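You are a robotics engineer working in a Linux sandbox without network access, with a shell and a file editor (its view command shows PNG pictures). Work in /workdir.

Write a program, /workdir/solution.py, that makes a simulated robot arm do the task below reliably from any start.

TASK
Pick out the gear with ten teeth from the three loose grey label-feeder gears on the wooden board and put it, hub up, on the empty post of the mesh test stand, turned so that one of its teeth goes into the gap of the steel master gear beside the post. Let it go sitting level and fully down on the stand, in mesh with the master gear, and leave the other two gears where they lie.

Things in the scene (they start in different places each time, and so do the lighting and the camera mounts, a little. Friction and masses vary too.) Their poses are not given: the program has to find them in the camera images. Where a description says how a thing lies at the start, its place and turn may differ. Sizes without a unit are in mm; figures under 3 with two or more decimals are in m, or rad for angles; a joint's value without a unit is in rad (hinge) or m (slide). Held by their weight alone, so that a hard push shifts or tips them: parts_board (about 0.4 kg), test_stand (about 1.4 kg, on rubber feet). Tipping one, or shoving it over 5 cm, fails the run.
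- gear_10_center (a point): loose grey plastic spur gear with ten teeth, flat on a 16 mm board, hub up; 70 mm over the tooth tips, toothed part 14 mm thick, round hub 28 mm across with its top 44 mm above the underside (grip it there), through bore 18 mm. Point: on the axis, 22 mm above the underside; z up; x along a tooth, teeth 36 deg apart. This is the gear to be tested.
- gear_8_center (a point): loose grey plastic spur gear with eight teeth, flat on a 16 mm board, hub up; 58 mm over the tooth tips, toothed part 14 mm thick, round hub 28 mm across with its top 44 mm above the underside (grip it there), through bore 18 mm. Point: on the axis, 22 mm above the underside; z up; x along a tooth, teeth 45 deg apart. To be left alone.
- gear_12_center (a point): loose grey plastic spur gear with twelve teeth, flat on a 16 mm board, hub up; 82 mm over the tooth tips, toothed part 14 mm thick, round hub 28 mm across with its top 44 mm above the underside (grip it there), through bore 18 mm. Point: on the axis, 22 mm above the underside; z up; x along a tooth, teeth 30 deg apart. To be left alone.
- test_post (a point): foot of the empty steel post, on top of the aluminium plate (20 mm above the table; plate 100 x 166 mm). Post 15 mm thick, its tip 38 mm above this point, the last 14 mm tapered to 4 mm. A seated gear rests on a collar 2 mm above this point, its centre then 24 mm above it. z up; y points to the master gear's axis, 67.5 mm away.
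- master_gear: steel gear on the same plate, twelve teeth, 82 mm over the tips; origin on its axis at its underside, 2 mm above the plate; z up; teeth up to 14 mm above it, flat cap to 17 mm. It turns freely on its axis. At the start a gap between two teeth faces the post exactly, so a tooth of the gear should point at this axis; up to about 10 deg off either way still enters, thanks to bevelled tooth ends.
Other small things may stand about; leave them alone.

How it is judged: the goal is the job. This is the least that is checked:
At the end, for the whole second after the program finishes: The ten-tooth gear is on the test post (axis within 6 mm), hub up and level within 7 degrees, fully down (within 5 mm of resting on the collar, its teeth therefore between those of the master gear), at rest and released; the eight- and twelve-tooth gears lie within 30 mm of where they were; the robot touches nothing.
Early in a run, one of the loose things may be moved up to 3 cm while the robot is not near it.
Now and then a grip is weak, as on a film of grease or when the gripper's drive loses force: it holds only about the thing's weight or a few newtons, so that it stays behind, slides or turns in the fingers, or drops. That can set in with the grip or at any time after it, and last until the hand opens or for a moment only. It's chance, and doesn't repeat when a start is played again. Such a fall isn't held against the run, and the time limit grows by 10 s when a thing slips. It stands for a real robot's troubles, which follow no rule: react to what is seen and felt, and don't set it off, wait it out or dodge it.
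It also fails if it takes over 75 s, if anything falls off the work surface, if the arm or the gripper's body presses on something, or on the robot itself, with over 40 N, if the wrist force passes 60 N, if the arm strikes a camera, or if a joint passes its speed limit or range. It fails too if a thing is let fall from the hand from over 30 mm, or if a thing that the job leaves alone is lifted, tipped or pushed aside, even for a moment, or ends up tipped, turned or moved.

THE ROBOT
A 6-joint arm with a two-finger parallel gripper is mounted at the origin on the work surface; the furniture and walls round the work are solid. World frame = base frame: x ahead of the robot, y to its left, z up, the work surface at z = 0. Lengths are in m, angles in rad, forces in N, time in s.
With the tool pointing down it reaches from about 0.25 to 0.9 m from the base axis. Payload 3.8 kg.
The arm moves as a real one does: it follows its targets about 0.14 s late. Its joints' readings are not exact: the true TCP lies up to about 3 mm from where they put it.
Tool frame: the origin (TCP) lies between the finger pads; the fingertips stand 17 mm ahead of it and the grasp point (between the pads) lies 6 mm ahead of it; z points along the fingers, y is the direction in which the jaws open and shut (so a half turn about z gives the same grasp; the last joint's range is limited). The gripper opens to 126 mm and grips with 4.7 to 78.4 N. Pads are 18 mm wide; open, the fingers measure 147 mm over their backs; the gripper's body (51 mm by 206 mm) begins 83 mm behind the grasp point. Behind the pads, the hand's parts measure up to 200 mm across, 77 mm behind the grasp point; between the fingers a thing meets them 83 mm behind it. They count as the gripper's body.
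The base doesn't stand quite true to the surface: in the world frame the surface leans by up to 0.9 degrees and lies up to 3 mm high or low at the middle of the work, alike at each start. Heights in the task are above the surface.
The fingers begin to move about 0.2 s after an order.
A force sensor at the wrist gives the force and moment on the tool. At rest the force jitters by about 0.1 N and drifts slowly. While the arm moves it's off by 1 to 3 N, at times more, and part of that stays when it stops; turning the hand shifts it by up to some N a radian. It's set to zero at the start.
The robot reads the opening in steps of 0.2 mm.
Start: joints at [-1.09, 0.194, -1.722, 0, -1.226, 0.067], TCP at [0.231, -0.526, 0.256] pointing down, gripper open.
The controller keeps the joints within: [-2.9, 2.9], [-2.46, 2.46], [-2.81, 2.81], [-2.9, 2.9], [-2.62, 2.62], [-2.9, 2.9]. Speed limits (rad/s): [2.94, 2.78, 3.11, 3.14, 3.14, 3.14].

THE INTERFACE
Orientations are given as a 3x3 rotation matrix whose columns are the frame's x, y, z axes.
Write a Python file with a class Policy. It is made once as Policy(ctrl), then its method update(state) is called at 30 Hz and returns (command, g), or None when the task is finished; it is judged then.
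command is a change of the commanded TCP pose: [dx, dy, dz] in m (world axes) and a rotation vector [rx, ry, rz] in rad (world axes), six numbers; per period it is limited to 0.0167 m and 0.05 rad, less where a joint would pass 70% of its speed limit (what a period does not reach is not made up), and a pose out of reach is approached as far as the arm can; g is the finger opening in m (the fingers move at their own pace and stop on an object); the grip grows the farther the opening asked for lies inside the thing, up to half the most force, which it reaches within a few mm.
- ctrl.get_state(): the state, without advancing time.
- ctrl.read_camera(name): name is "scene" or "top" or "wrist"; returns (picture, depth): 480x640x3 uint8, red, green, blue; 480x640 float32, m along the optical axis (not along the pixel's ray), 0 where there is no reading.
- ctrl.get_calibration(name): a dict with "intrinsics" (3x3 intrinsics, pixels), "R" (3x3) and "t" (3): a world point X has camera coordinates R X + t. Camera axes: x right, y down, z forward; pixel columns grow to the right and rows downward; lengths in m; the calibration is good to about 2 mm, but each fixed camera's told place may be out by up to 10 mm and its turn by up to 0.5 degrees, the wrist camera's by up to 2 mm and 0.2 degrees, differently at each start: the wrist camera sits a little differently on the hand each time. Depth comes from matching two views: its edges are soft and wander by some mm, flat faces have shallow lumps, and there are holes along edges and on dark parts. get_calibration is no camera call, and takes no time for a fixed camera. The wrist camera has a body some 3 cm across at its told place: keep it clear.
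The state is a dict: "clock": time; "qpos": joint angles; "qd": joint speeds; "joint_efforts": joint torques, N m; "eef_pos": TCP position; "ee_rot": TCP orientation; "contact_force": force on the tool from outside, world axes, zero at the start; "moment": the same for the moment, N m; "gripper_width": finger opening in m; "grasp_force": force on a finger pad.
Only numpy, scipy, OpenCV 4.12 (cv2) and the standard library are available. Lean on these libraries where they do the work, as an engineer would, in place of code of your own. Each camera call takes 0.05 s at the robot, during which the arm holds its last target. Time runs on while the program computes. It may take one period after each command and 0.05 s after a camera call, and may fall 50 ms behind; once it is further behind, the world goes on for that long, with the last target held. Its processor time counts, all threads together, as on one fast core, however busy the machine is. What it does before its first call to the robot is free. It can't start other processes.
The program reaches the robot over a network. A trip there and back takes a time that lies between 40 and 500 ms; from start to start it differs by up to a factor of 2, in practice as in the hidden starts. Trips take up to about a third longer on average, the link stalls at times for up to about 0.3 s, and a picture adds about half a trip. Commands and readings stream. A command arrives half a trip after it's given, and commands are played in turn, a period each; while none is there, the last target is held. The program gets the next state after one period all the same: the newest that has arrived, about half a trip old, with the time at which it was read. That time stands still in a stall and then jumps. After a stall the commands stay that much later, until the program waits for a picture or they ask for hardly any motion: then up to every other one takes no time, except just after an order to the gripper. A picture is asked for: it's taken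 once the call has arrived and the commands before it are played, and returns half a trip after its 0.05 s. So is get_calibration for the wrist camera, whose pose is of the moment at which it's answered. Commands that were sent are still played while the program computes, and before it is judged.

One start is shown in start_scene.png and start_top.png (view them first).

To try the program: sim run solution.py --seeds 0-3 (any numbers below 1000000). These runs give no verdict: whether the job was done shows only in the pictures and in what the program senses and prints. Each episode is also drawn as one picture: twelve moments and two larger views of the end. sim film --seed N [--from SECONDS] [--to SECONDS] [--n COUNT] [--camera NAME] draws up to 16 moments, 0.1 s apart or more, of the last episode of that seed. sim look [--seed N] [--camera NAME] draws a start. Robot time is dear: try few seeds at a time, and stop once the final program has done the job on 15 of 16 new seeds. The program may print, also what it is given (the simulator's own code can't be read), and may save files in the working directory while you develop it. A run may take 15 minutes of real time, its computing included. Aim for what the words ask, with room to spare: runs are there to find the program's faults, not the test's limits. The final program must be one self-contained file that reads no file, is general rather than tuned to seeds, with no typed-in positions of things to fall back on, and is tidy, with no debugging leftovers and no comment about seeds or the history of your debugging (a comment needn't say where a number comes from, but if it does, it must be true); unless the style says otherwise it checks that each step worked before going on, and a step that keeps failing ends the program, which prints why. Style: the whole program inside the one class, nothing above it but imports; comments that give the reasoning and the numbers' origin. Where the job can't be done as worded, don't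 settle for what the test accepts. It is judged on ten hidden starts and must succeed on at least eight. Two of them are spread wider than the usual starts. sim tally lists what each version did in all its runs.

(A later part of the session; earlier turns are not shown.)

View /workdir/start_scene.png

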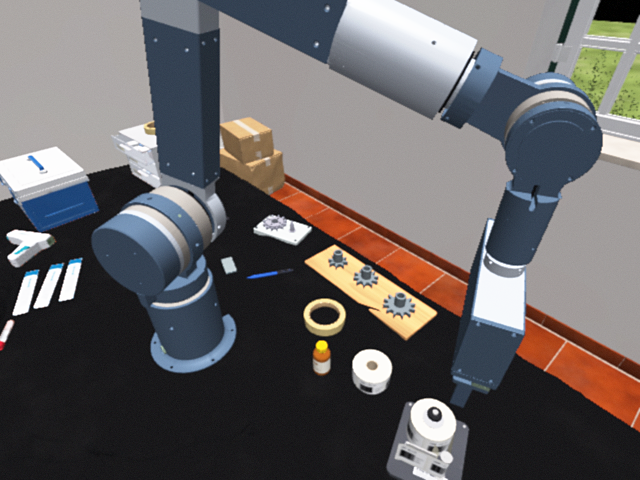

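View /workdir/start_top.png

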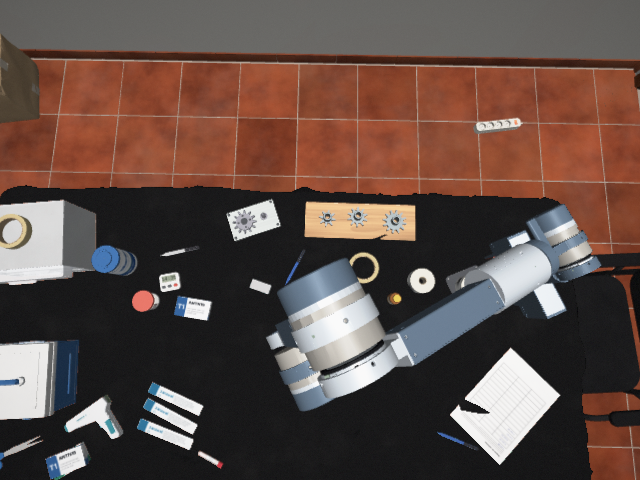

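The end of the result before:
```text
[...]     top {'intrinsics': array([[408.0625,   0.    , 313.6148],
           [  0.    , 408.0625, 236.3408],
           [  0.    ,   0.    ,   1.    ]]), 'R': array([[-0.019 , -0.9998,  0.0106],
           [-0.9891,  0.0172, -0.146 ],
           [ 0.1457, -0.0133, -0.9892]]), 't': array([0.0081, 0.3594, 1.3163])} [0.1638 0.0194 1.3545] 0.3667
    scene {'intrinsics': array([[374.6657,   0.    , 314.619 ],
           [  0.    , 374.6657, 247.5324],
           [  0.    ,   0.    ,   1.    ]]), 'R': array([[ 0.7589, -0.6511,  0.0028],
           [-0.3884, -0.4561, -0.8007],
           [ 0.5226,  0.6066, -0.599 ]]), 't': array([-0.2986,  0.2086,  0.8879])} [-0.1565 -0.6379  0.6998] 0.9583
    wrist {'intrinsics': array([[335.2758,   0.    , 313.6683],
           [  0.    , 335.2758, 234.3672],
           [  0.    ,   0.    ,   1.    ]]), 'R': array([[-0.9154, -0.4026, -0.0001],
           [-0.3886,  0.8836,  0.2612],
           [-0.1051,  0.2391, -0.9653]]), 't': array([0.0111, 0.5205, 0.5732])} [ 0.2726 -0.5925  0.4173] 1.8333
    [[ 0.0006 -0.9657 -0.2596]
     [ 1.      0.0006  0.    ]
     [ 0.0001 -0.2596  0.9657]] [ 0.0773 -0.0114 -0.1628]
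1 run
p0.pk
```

```bash
cd /workdir; cat > v0.py <<'E'
import numpy as np,cv2,pickle
def cloud(d,k):
    K=k['intrinsics'];v,u=np.mgrid[:480,:640]
    P=np.dstack([(u-K[0,2])/K[0,0]*d,(v-K[1,2])/K[1,1]*d,d])
    return (P-k['t'])@k['R']
def hm(P,d,lo=-.02,hi=.1):
    c=cv2.applyColorMap(np.uint8(np.clip((P[...,2]-lo)/(hi-lo),0,1)*255),cv2.COLORMAP_TURBO);c[d==0]=0;return c
if __name__=='__main__':
    o=pickle.load(open('d/p0.pk','rb'))
    r=[]
    for n in ('top','scene','wrist'):
        (im,d),k=o[n];P=cloud(d,k)
        a=np.vstack([im[...,::-1],hm(P,d)]);r.append(a)
        if n=='top':
            for u,v in [(326,215),(365,223),(405,230),(248,232),(263,219),(350,210),(200,220)]: print(P[v,u])
            z=cv2.resize(np.vstack([im[170:280,200:450,::-1],hm(P,d)[170:280,200:450]]),None,fx=5,fy=5,interpolation=cv2.INTER_NEAREST)
            cv2.imwrite('m2.png',z)
    cv2.imwrite('m.png',np.hstack(r))
E
python3 v0.py
```

View /workdir/m.png

View /workdir/m2.png

```text
[ 0.42869779 -0.0404955   0.03422039]
[ 0.399545   -0.16811268  0.03520931]
[ 0.37427075 -0.2992201   0.03329447]
[0.37700748 0.2165604  0.03028978]
[0.41886587 0.16699297 0.03385415]
[ 0.44859066 -0.12242957  0.01351782]
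[0.42467785 0.38126123 0.0046119 ]
```

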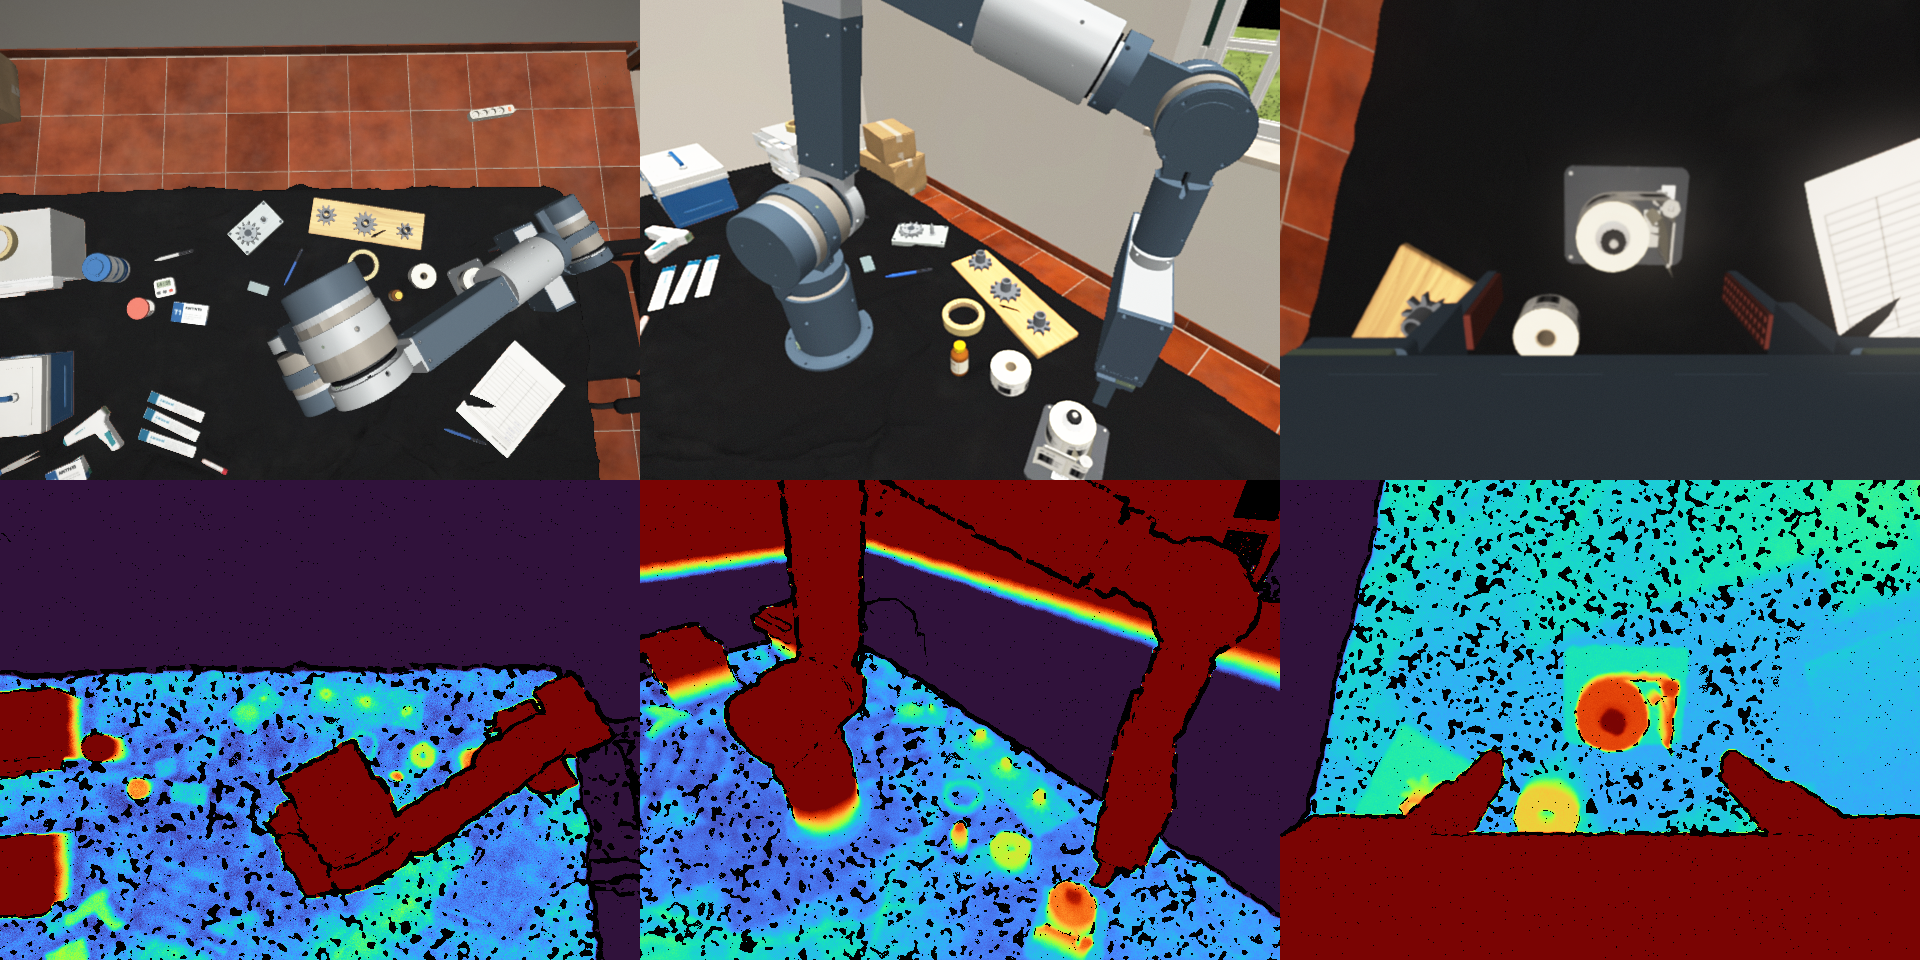

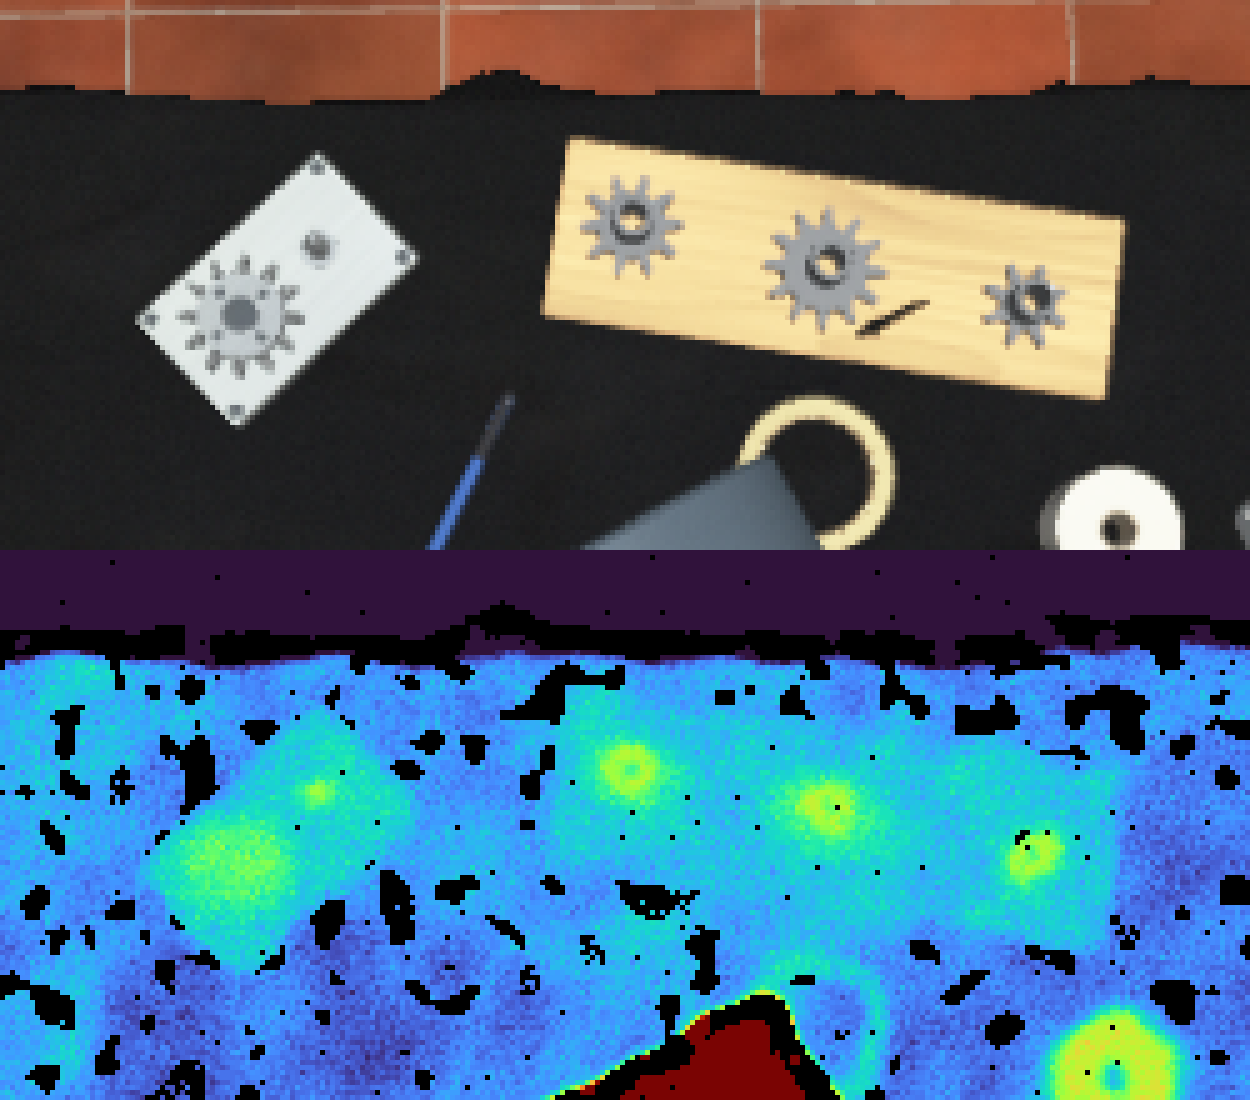

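```bash
cd /workdir; cat > probe1.py <<'E'
import numpy as np, pickle
from scipy.spatial.transform import Rotation as Ro
class Policy:
    def __init__(s,c):
        s.c=c; s.gen=None; s.g=.126; s.o=[]; s.log=[]
    def update(s,st):
        s.st=st
        if s.gen is None:
            s.p=st['eef_pos'].copy(); s.R=st['ee_rot'].copy(); s.gen=s.run()
        s.log.append((st,s.p.copy()))
        r=next(s.gen,None)
        return None if r is None else (r,s.g)
    def move(s,p,yaw,v=.3):
        R=Ro.from_euler('z',yaw).as_matrix()@np.diag([1.,-1,-1])
        dp=np.array(p)-s.p; dr=Ro.from_matrix(R@s.R.T).as_rotvec()
        n=int(max(np.linalg.norm(dp)/v,np.linalg.norm(dr)/.9,.3)*1.57*30)
        p0=s.p.copy()
        u=(1-np.cos(np.linspace(0,np.pi,n+1)))/2
        for a in np.diff(u):
            s.p=s.p+dp*a
            yield np.r_[dp*a,dr*a]
        s.R=R
        for i in range(15): yield np.zeros(6)
    def snap(s,tag):
        t=s.st['clock']
        im=s.c.read_camera('wrist');k=s.c.get_calibration('wrist');st=s.c.get_state()
        print(tag,t,st['clock'],st['eef_pos']-s.p,Ro.from_matrix(st['ee_rot']@s.R.T).as_rotvec(),st['qpos'],st['contact_force'],st['gripper_width'],st['grasp_force'])
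        print('   ',st['ee_rot'].T@(-k['R'].T@k['t']-st['eef_pos']))
        s.o.append((tag,im,k,st))
    def run(s):
        np.set_printoptions(precision=4,suppress=True)
        yield from s.move([.36,-.15,.22],0); s.snap('b')
        yield from s.move([.38,-.04,.14],0); s.snap('g1')
        yield from s.move([.42,-.04,.09],0); s.snap('g2')
        yield from s.move([.39,-.04,.09],1.2); s.snap('g3')
        yield from s.move([.38,.19,.16],0); s.snap('s1')
        yield from s.move([.38,.19,.09],0); s.snap('s2')
        yield from s.move([.40,.17,.09],.8); s.snap('s3')
        yield from s.move([.40,.19,.09],-.8); s.snap('s4')
        pickle.dump((s.o,s.log),open('/workdir/d/p1.pk','wb'))
E
sim run probe1.py --seeds 1; cat > v1.py <<'E'
from v0 import *
import sys
o,log=pickle.load(open(sys.argv[1],'rb'))
r=[]
for tag,(im,d),k,st in o:
    P=cloud(d,k); r.append(np.vstack([im[:380,:,::-1],hm(P,d,-.01,.07)[:380]]))
while len(r)%4: r.append(r[0]*0)
for i in range(0,len(r),4): cv2.imwrite(f'm{i//4}.png',np.vstack([np.hstack(r[i:i+2]),np.hstack(r[i+2:i+4])]))
E
python3 v1.py d/p1.pk
```

View /workdir/m0.png

View /workdir/m1.png

```text
seed 1: ran (24.1 s)
  peaks (forces smoothed over 0.04 s; joint_speed as a share of its limit): {'wrist_N': 1.72, 'joint_speed': 0.42}
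  printed:
    b 2.4167 3.25 [ 0.0003 -0.0006  0.0016] [-0.001  -0.0033  0.0004] [-0.297  -0.1835 -2.1721  0.0001 -1.1496 -0.2974] [ 0.4376  0.9643 -0.1388] 0.12599 0.0
        [ 0.077  -0.0114 -0.1622]
    g1 4.45 5.3417 [ 0.0005 -0.0006  0.001 ] [ 0.     -0.0021 -0.0004] [-0.0053 -0.0928 -2.2739  0.0001 -0.9585 -0.005 ] [ 0.3036  0.6874 -0.0453] 0.12599 0.0
        [ 0.077  -0.0114 -0.1622]
    g2 6.3083 7.1667 [-0.     -0.0003  0.0005] [ 0.     -0.0007  0.0004] [-0.0041  0.0827 -2.2249  0.0001 -0.8333 -0.0045] [ 0.3802  0.7903 -0.0654] 0.12599 0.0
        [ 0.077  -0.0114 -0.1622]
    g3 9.7417 10.5917 [ 0.0004 -0.0005  0.001 ] [ 0.0016 -0.0011 -0.0001] [-0.0062  0.0201 -2.2899  0.0021 -0.8305 -1.2076] [-0.2806  1.412   0.0209] 0.12599 0.0
        [ 0.077  -0.0114 -0.1622]
    s1 13.1333 13.975 [ 0.0001 -0.0004  0.0008] [ 0.0004 -0.0015 -0.0002] [ 0.5541 -0.0263 -2.1655 -0.0005 -1.0009  0.5546] [ 0.6738  0.7108 -0.0035] 0.12599 0.0
        [ 0.077  -0.0114 -0.1622]
    s2 14.95 15.8667 [-0.0001 -0.0006  0.0003] [-0.0007 -0.0004 -0.0002] [ 0.5541  0.0888 -2.2188 -0.001  -0.834   0.555 ] [ 0.2844  0.5292 -0.056 ] 0.12599 0.0
        [ 0.077  -0.0114 -0.1622]
    s3 17.7 18.5583 [ 0.0006 -0.0008  0.0009] [ 0.0003 -0.0022  0.0012] [ 0.4892  0.1071 -2.1966 -0.001  -0.8357 -0.3113] [-0.1867  1.1103 -0.1408] 0.12599 0.0
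        [ 0.077  -0.0114 -0.1622]
    s4 21.7667 22.65 [ 0.0002 -0.0004  0.0009] [-0.0009 -0.0012 -0.0002] [ 0.5308  0.124  -2.1775 -0.0019 -0.8395  1.3322] [ 0.09    0.108  -0.0329] 0.12599 0.0
        [ 0.077  -0.0114 -0.1622]
seed 1 drawn, picture: /workdir/pics/film_2_1.png
1 run
```

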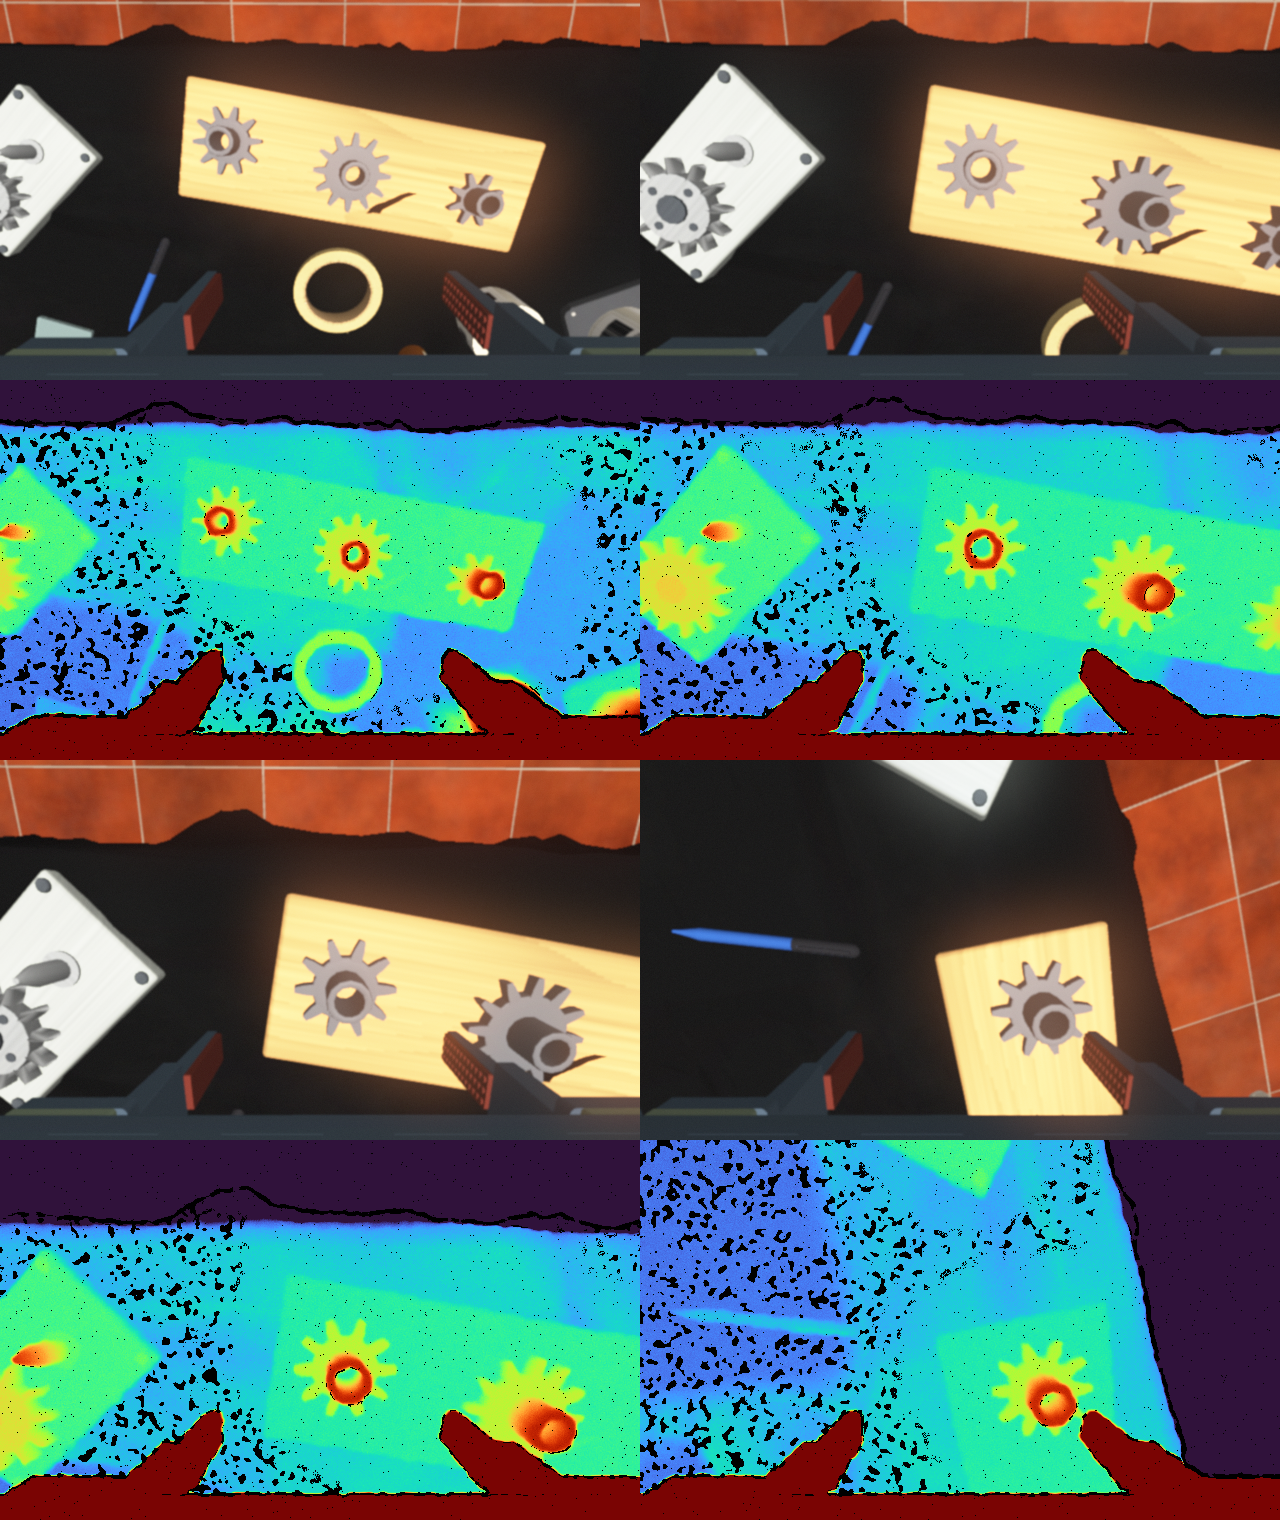

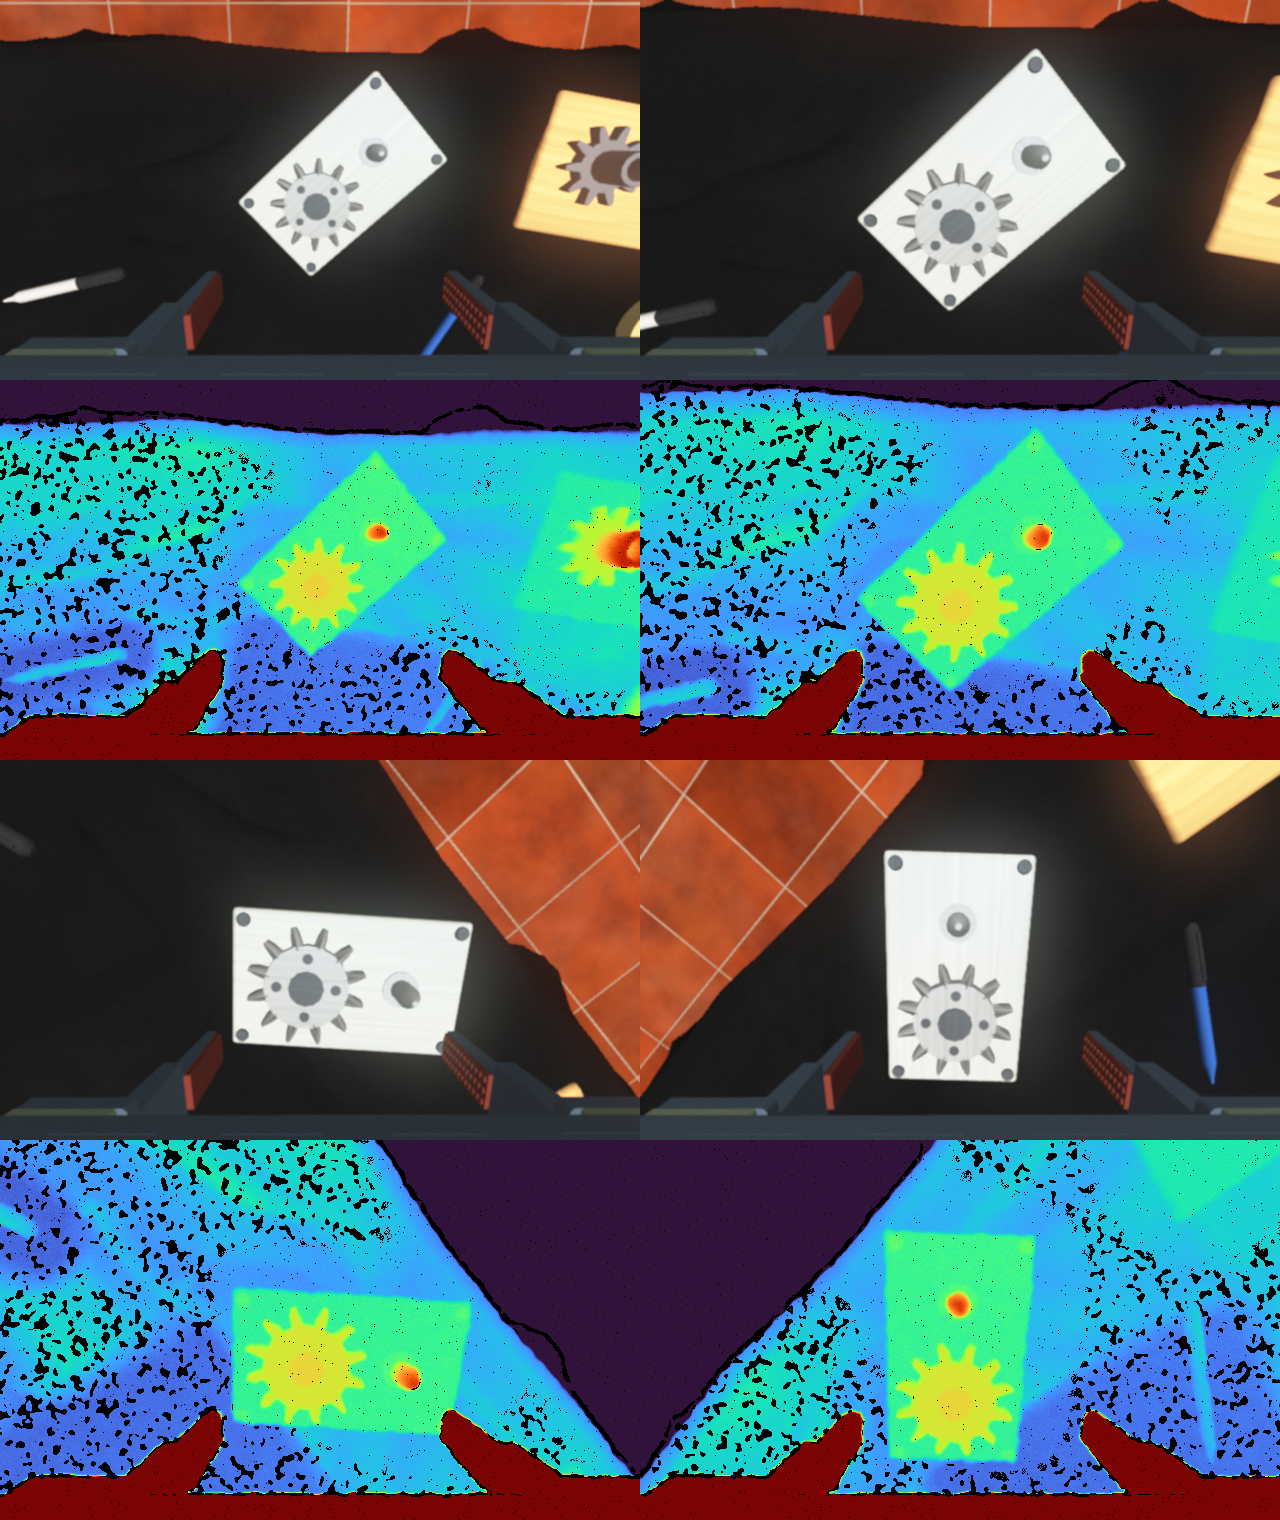

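```bash
cd /workdir; cat > v2.py <<'E'
from v0 import *
from scipy import ndimage as ni
np.set_printoptions(precision=4,suppress=True)
o,log=pickle.load(open('d/p1.pk','rb'))
r=[]
for tag,(im,d),k,st in o:
    P=cloud(d,k)
    c=np.array([.428,-.04]) if tag[0] in 'bg' else np.array([.395,.195])
    h=.06 if tag[0] in 'bg' else .1
    m=(d>0)&(abs(P[...,:2]-c)<h).all(-1)&(P[...,2]<.075)
    Q=P[m]
    f=m&(im.min(-1)>120)&(im.max(-1)>220)&(P[...,2]<.032)
    F=P[f];A=np.c_[F[:,:2]-c,np.ones(len(F))];w=np.ones(len(F),bool)
    for i in range(6):
        s=np.linalg.lstsq(A[w],F[w,2],rcond=None)[0];e=F[:,2]-A@s;w=abs(e)<max(2*e[w].std(),.0005)
    H=Q[:,2]-np.c_[Q[:,:2]-c,np.ones(len(Q))]@s
    print(tag,s,e[w].std(),np.histogram(H*1000,np.arange(5.5,50))[0])
    img=np.zeros((480,480,3),np.uint8);img2=img.copy()
    col=cv2.applyColorMap(np.uint8(np.clip((H+.005)/.052,0,1)*255)[:,None],cv2.COLORMAP_TURBO)[:,0]
    for i in np.argsort(H):
        q=(240-(Q[i,:2]-c)*240/h).astype(int);cv2.circle(img,(q[1],q[0]),2,col[i].tolist(),-1)
    r.append(img)
    if tag[0] in 'bg':
        t=(H>.036);print('  hub',Q[t].mean(0)); t=(H>.009)&(H<.017);print('  teeth',Q[t].mean(0))
    else:
        t=(H>.028);print('  post',Q[t].mean(0)); t=(H>.011)&(H<.022)&(np.hypot(*(Q[:,:2]-[.377,.217]).T)<.05);print('  m',Q[t].mean(0))
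cv2.imwrite('m.png',np.vstack([np.hstack(r[:4]),np.hstack(r[4:])]))
for st,p in log[:110:3]: print(round(st['clock'],3),st['eef_pos']-p,st['contact_force'])
E
python3 v2.py
```

View /workdir/m.png

View /workdir/pics/film_2_1.png

```text
b [ 0.0028 -0.0083  0.0194] 0.0006389089659273088 [ 73  87  80  85 108 114 157 321 432 217  53  45  24  24  19  28  21  19
  13  24  20  21  17  19  22  25  12  24  28  16  20  29  27  35  44  47
  65  98  36   3   0   0   0   0]
  hub [ 0.4402 -0.0514  0.0606]
  teeth [ 0.4411 -0.055   0.0328]
g1 [ 0.0025 -0.007   0.0187] 0.0005709907529611875 [111  96 114 126 137 143 229 587 740 307  53  41  38  21  27  23  19  28
  19  18  27  18  14  19  21  26  22  18  33  17  25  37  32  33  57  67
 100 186 110  11   1   0   0   0]
  hub [ 0.4398 -0.05    0.0604]
  teeth [ 0.4415 -0.0488  0.032 ]
g2 [ 0.0039 -0.0078  0.0186] 0.0005206872757002415 [ 138  141  131  138  145  186  244  711 1208  464   79   42   54   43
   38   29   36   34   39   39   26   32   35   38   32   28   35   48
   56   55   47   40   49   65   71   84  138  286  190   31    0    0
    0    0]
  hub [ 0.4409 -0.0496  0.0605]
  teeth [ 0.4457 -0.0486  0.0321]
g3 [ 0.0022 -0.0097  0.018 ] 0.0005174770241995483 [ 127  126  147  144  147  185  274  722 1218  375   92   60   51   40
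   52   50   59   52   46   45   51   49   56   53   64   44   68   60
   68   70   52   58   78   75   84  106  148  317  203   27    7    4
    4    2]
  hub [ 0.4398 -0.0543  0.0604]
  teeth [ 0.4375 -0.0475  0.0314]
s1 [ 0.0016 -0.0078  0.0212] 0.0006031340250280063 [ 129  116  104  128  135  112  171  206  366  920 1334  639  249  277
   68   20   11   10   14    9   20   15   16   15   14   22   17   14
   14   12   13   11    4    1    0    0    0    0    1    0    0    0
    0    1]
  post [0.4451 0.1566 0.0546]
  m [0.4004 0.2032 0.0372]
s2 [ 0.0012 -0.0055  0.0201] 0.0005457604581252409 [ 144  189  155  181  196  185  236  318  511 1532 2591 1010  372  471
  163   36   30   18   24   35   32   33   31   33   35   27   35   39
   33   36   32   34   17    2   10    6    4    9    5    8    4    9
    7   10]
  post [0.4169 0.1642 0.0581]
  m [0.4    0.203  0.0362]
s3 [-0.0012 -0.0078  0.0205] 0.0005415234725885573 [ 157  166  174  165  176  231  240  288  529 1597 2502  993  387  480
  138   25   24   22   24   27   30   32   31   36   32   21   34   23
   24   23   25   14   14    5    1    3    9    2    6    2    7   10
   12    8]
  post [0.4253 0.1561 0.0588]
  m [0.3993 0.2025 0.0365]
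s4 [ 0.0033 -0.0074  0.0205] 0.0005433401281295991 [ 165  186  166  172  184  218  280  298  502 1431 2332  917  307  481
  141   15   23   19   26   26   33   32   33   33   41   33   38   21
   38   30   29   23   16    7    4    7   11    8    4    8   16   10
    6    9]
  post [0.427  0.1733 0.0586]
  m [0.4004 0.202  0.0366]
0.0 [0. 0. 0.] [0. 0. 0.]
0.0 [-0.0007 -0.0022  0.0002] [0. 0. 0.]
0.025 [-0.0029 -0.0087  0.0009] [ 0.0334 -0.2013 -0.2643]
0.15 [-0.0063 -0.0197  0.0023] [0.0146 0.0349 0.0266]
0.25 [-0.0113 -0.0342  0.0036] [-0.0591  0.0115 -0.2659]
0.35 [-0.0175 -0.0522  0.0053] [-0.1548  0.1011  0.2047]
0.442 [-0.0238 -0.0718  0.0078] [-0.4054 -1.2021 -0.1456]
0.533 [-0.0297 -0.0882  0.0093] [-1.0091  0.5694  0.7343]
0.642 [-0.0347 -0.1011  0.0101] [-0.3886 -0.5539 -0.7951]
0.7 [-0.0412 -0.12    0.0118] [ 0.349  -0.3091 -1.1813]
0.825 [-0.0444 -0.13    0.0131] [-0.4595 -0.6043 -0.2617]
0.95 [-0.0458 -0.1353  0.0136] [ 0.2559 -0.4292 -0.0155]
1.008 [-0.051  -0.15    0.0149] [-0.5516 -0.8294  0.704 ]
1.083 [-0.0541 -0.1584  0.0157] [-1.1829  0.2024  0.5587]
1.233 [-0.0492 -0.1437  0.0145] [-0.2438  0.5376  0.03  ]
1.35 [-0.0459 -0.134   0.0136] [0.1071 0.2052 0.6298]
1.4 [-0.048  -0.14    0.0142] [ 1.2021  0.9151 -0.5375]
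1.55 [-0.0394 -0.1147  0.0119] [0.1482 1.2524 0.2045]
1.65 [-0.0347 -0.1009  0.0107] [-0.5573  2.4813 -0.488 ]
1.733 [-0.0306 -0.0888  0.0096] [ 0.1684  1.3072 -0.7616]
1.842 [-0.0236 -0.0685  0.0078] [0.6023 1.4071 2.1701]
1.95 [-0.0163 -0.0472  0.0058] [ 1.686   1.812  -0.6764]
2.025 [-0.0118 -0.034   0.0046] [ 0.0655  1.0002 -0.5325]
2.133 [-0.0065 -0.0184  0.0032] [-0.6123  2.3913 -0.2953]
2.208 [-0.0038 -0.0103  0.0024] [ 1.1803  2.223  -0.5541]
2.35 [-0.0005 -0.0018  0.0016] [0.5191 1.4263 0.0863]
3.283 [ 0.0002 -0.0012  0.0021] [ 0.2588  0.9742 -0.0995]
3.383 [-0.0015 -0.0102  0.0084] [ 0.2418  0.7185 -0.2379]
3.467 [-0.0048 -0.0281  0.0211] [0.3318 0.8574 0.036 ]
3.583 [-0.0092 -0.0515  0.0378] [ 0.2028  0.8991 -0.346 ]
3.683 [-0.0134 -0.0756  0.0553] [-0.2652  0.6106 -0.3243]
3.783 [-0.0148 -0.0918  0.0672] [0.6137 0.1324 1.0809]
3.875 [-0.015  -0.0925  0.0675] [-0.3677  0.2834 -0.4309]
3.983 [-0.0119 -0.0739  0.0537] [-0.2193  1.2093 -0.334 ]
4.058 [-0.0093 -0.057   0.0414] [0.9728 1.3924 0.2288]
4.175 [-0.0051 -0.0308  0.0224] [ 0.6191  1.0783 -0.0728]
4.275 [-0.0034 -0.014   0.0101] [ 0.9639  1.7158 -0.7243]
```

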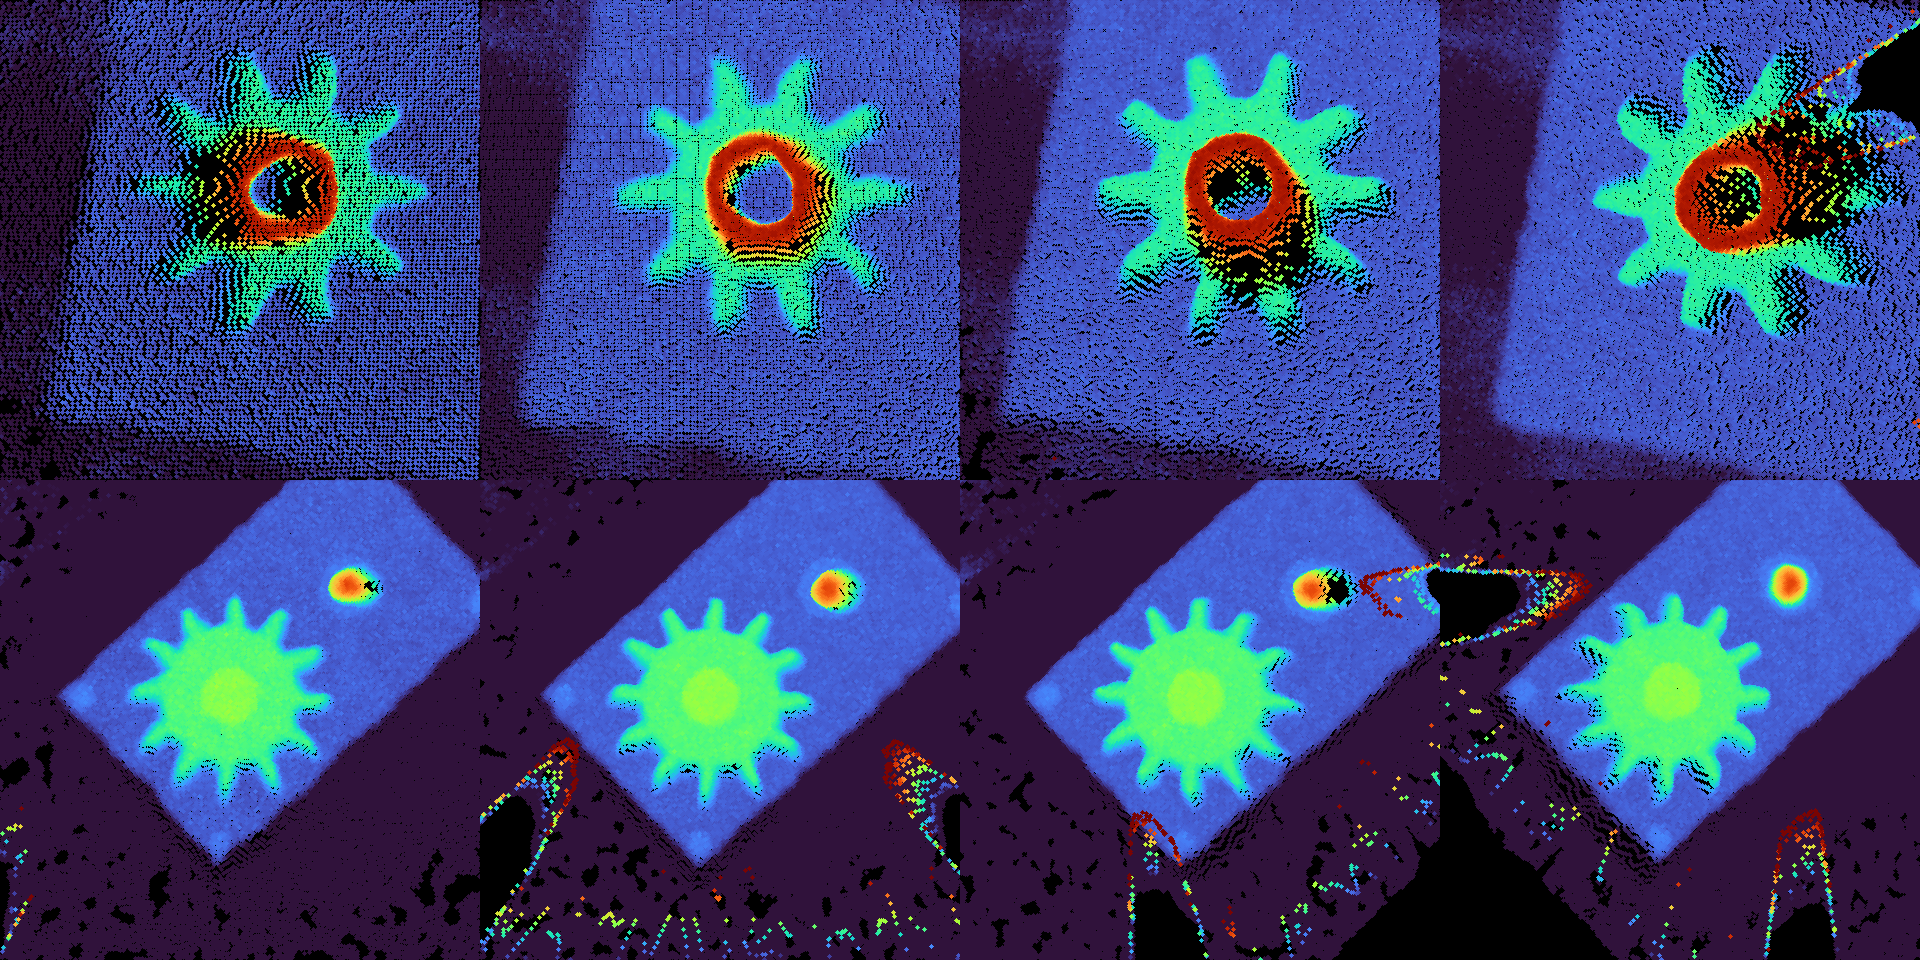

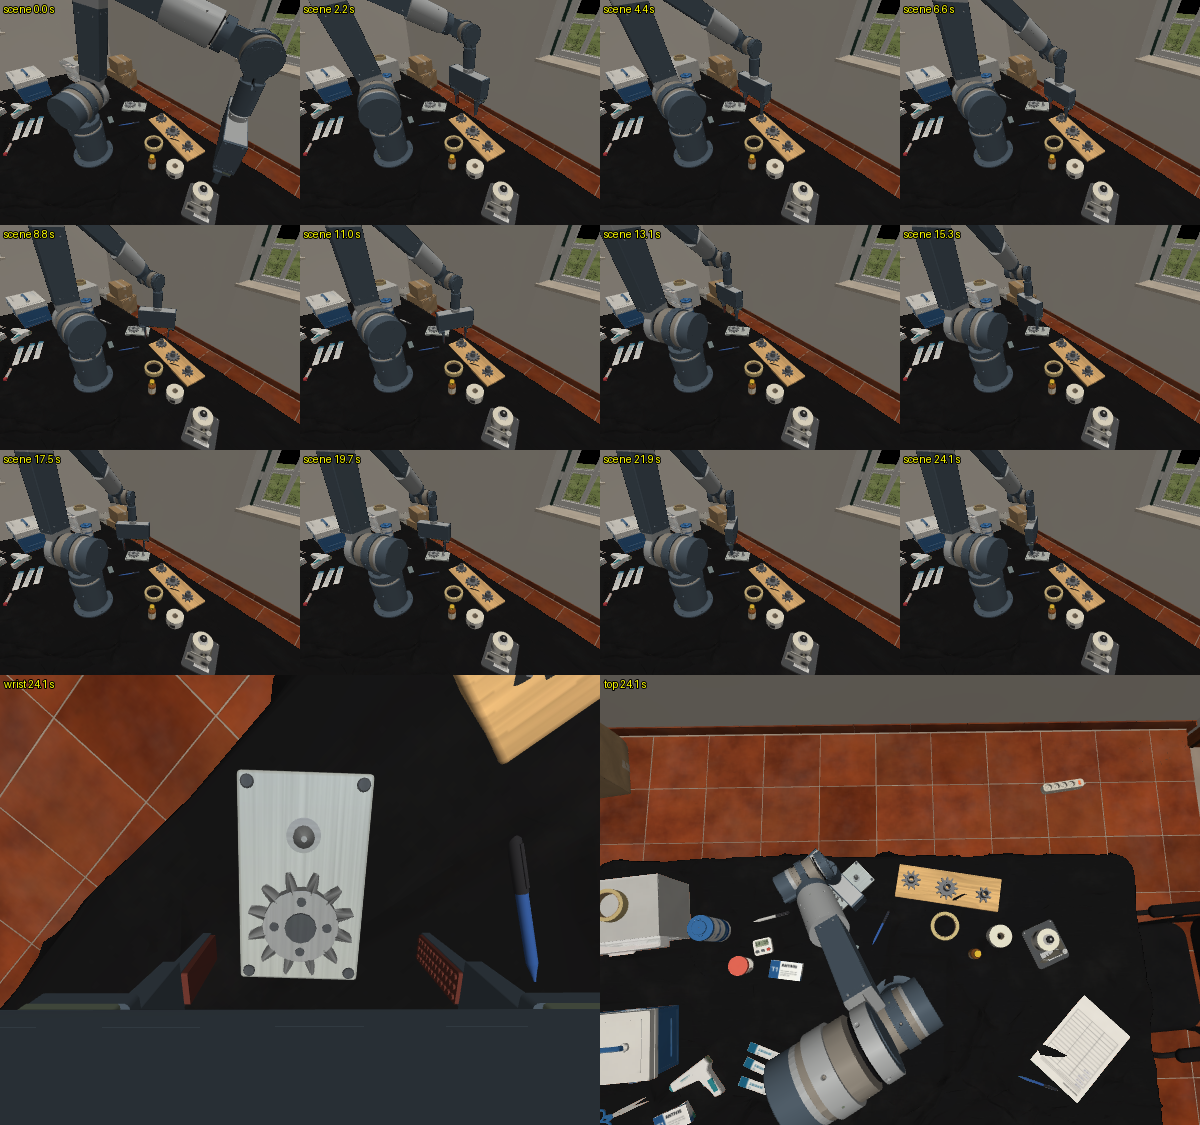

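```bash
cd /workdir; cat > v3.py <<'E'
from v0 import *
o,log=pickle.load(open('d/p1.pk','rb'))
def rect(i,c,z,a,h,n=900):
    tag,(im,d),k,st=o[i]
    g=(np.arange(n)-n/2)*2*h/n;X,Y=np.meshgrid(g,-g)
    P=np.dstack([c[0]+X*np.cos(a)-Y*np.sin(a),c[1]+X*np.sin(a)+Y*np.cos(a),0*X+z])
    q=(P@k['R'].T+k['t'])@k['intrinsics'].T
    return cv2.remap(im[...,::-1],(q[...,0]/q[...,2]).astype('f4'),(q[...,1]/q[...,2]).astype('f4'),cv2.INTER_CUBIC)
A=rect(2,[.4405,-.0495],.0326,0,.045);B=rect(1,[.4405,-.0495],.0326,0,.045)
for r in (14,20,25,30,35):
    for I in (A,B):cv2.circle(I,(450,450),r*10,(255,0,0),1)
a=np.arctan2(-.0455,.0492)+np.pi
C=rect(7,[.42,.177],.0205,a,.09);D=rect(7,[.42,.177],.0395,a,.09)
cv2.imwrite('m.png',np.vstack([np.hstack([A,B]),np.hstack([C,D])]))
E
python3 v3.py
```

View /workdir/m.png

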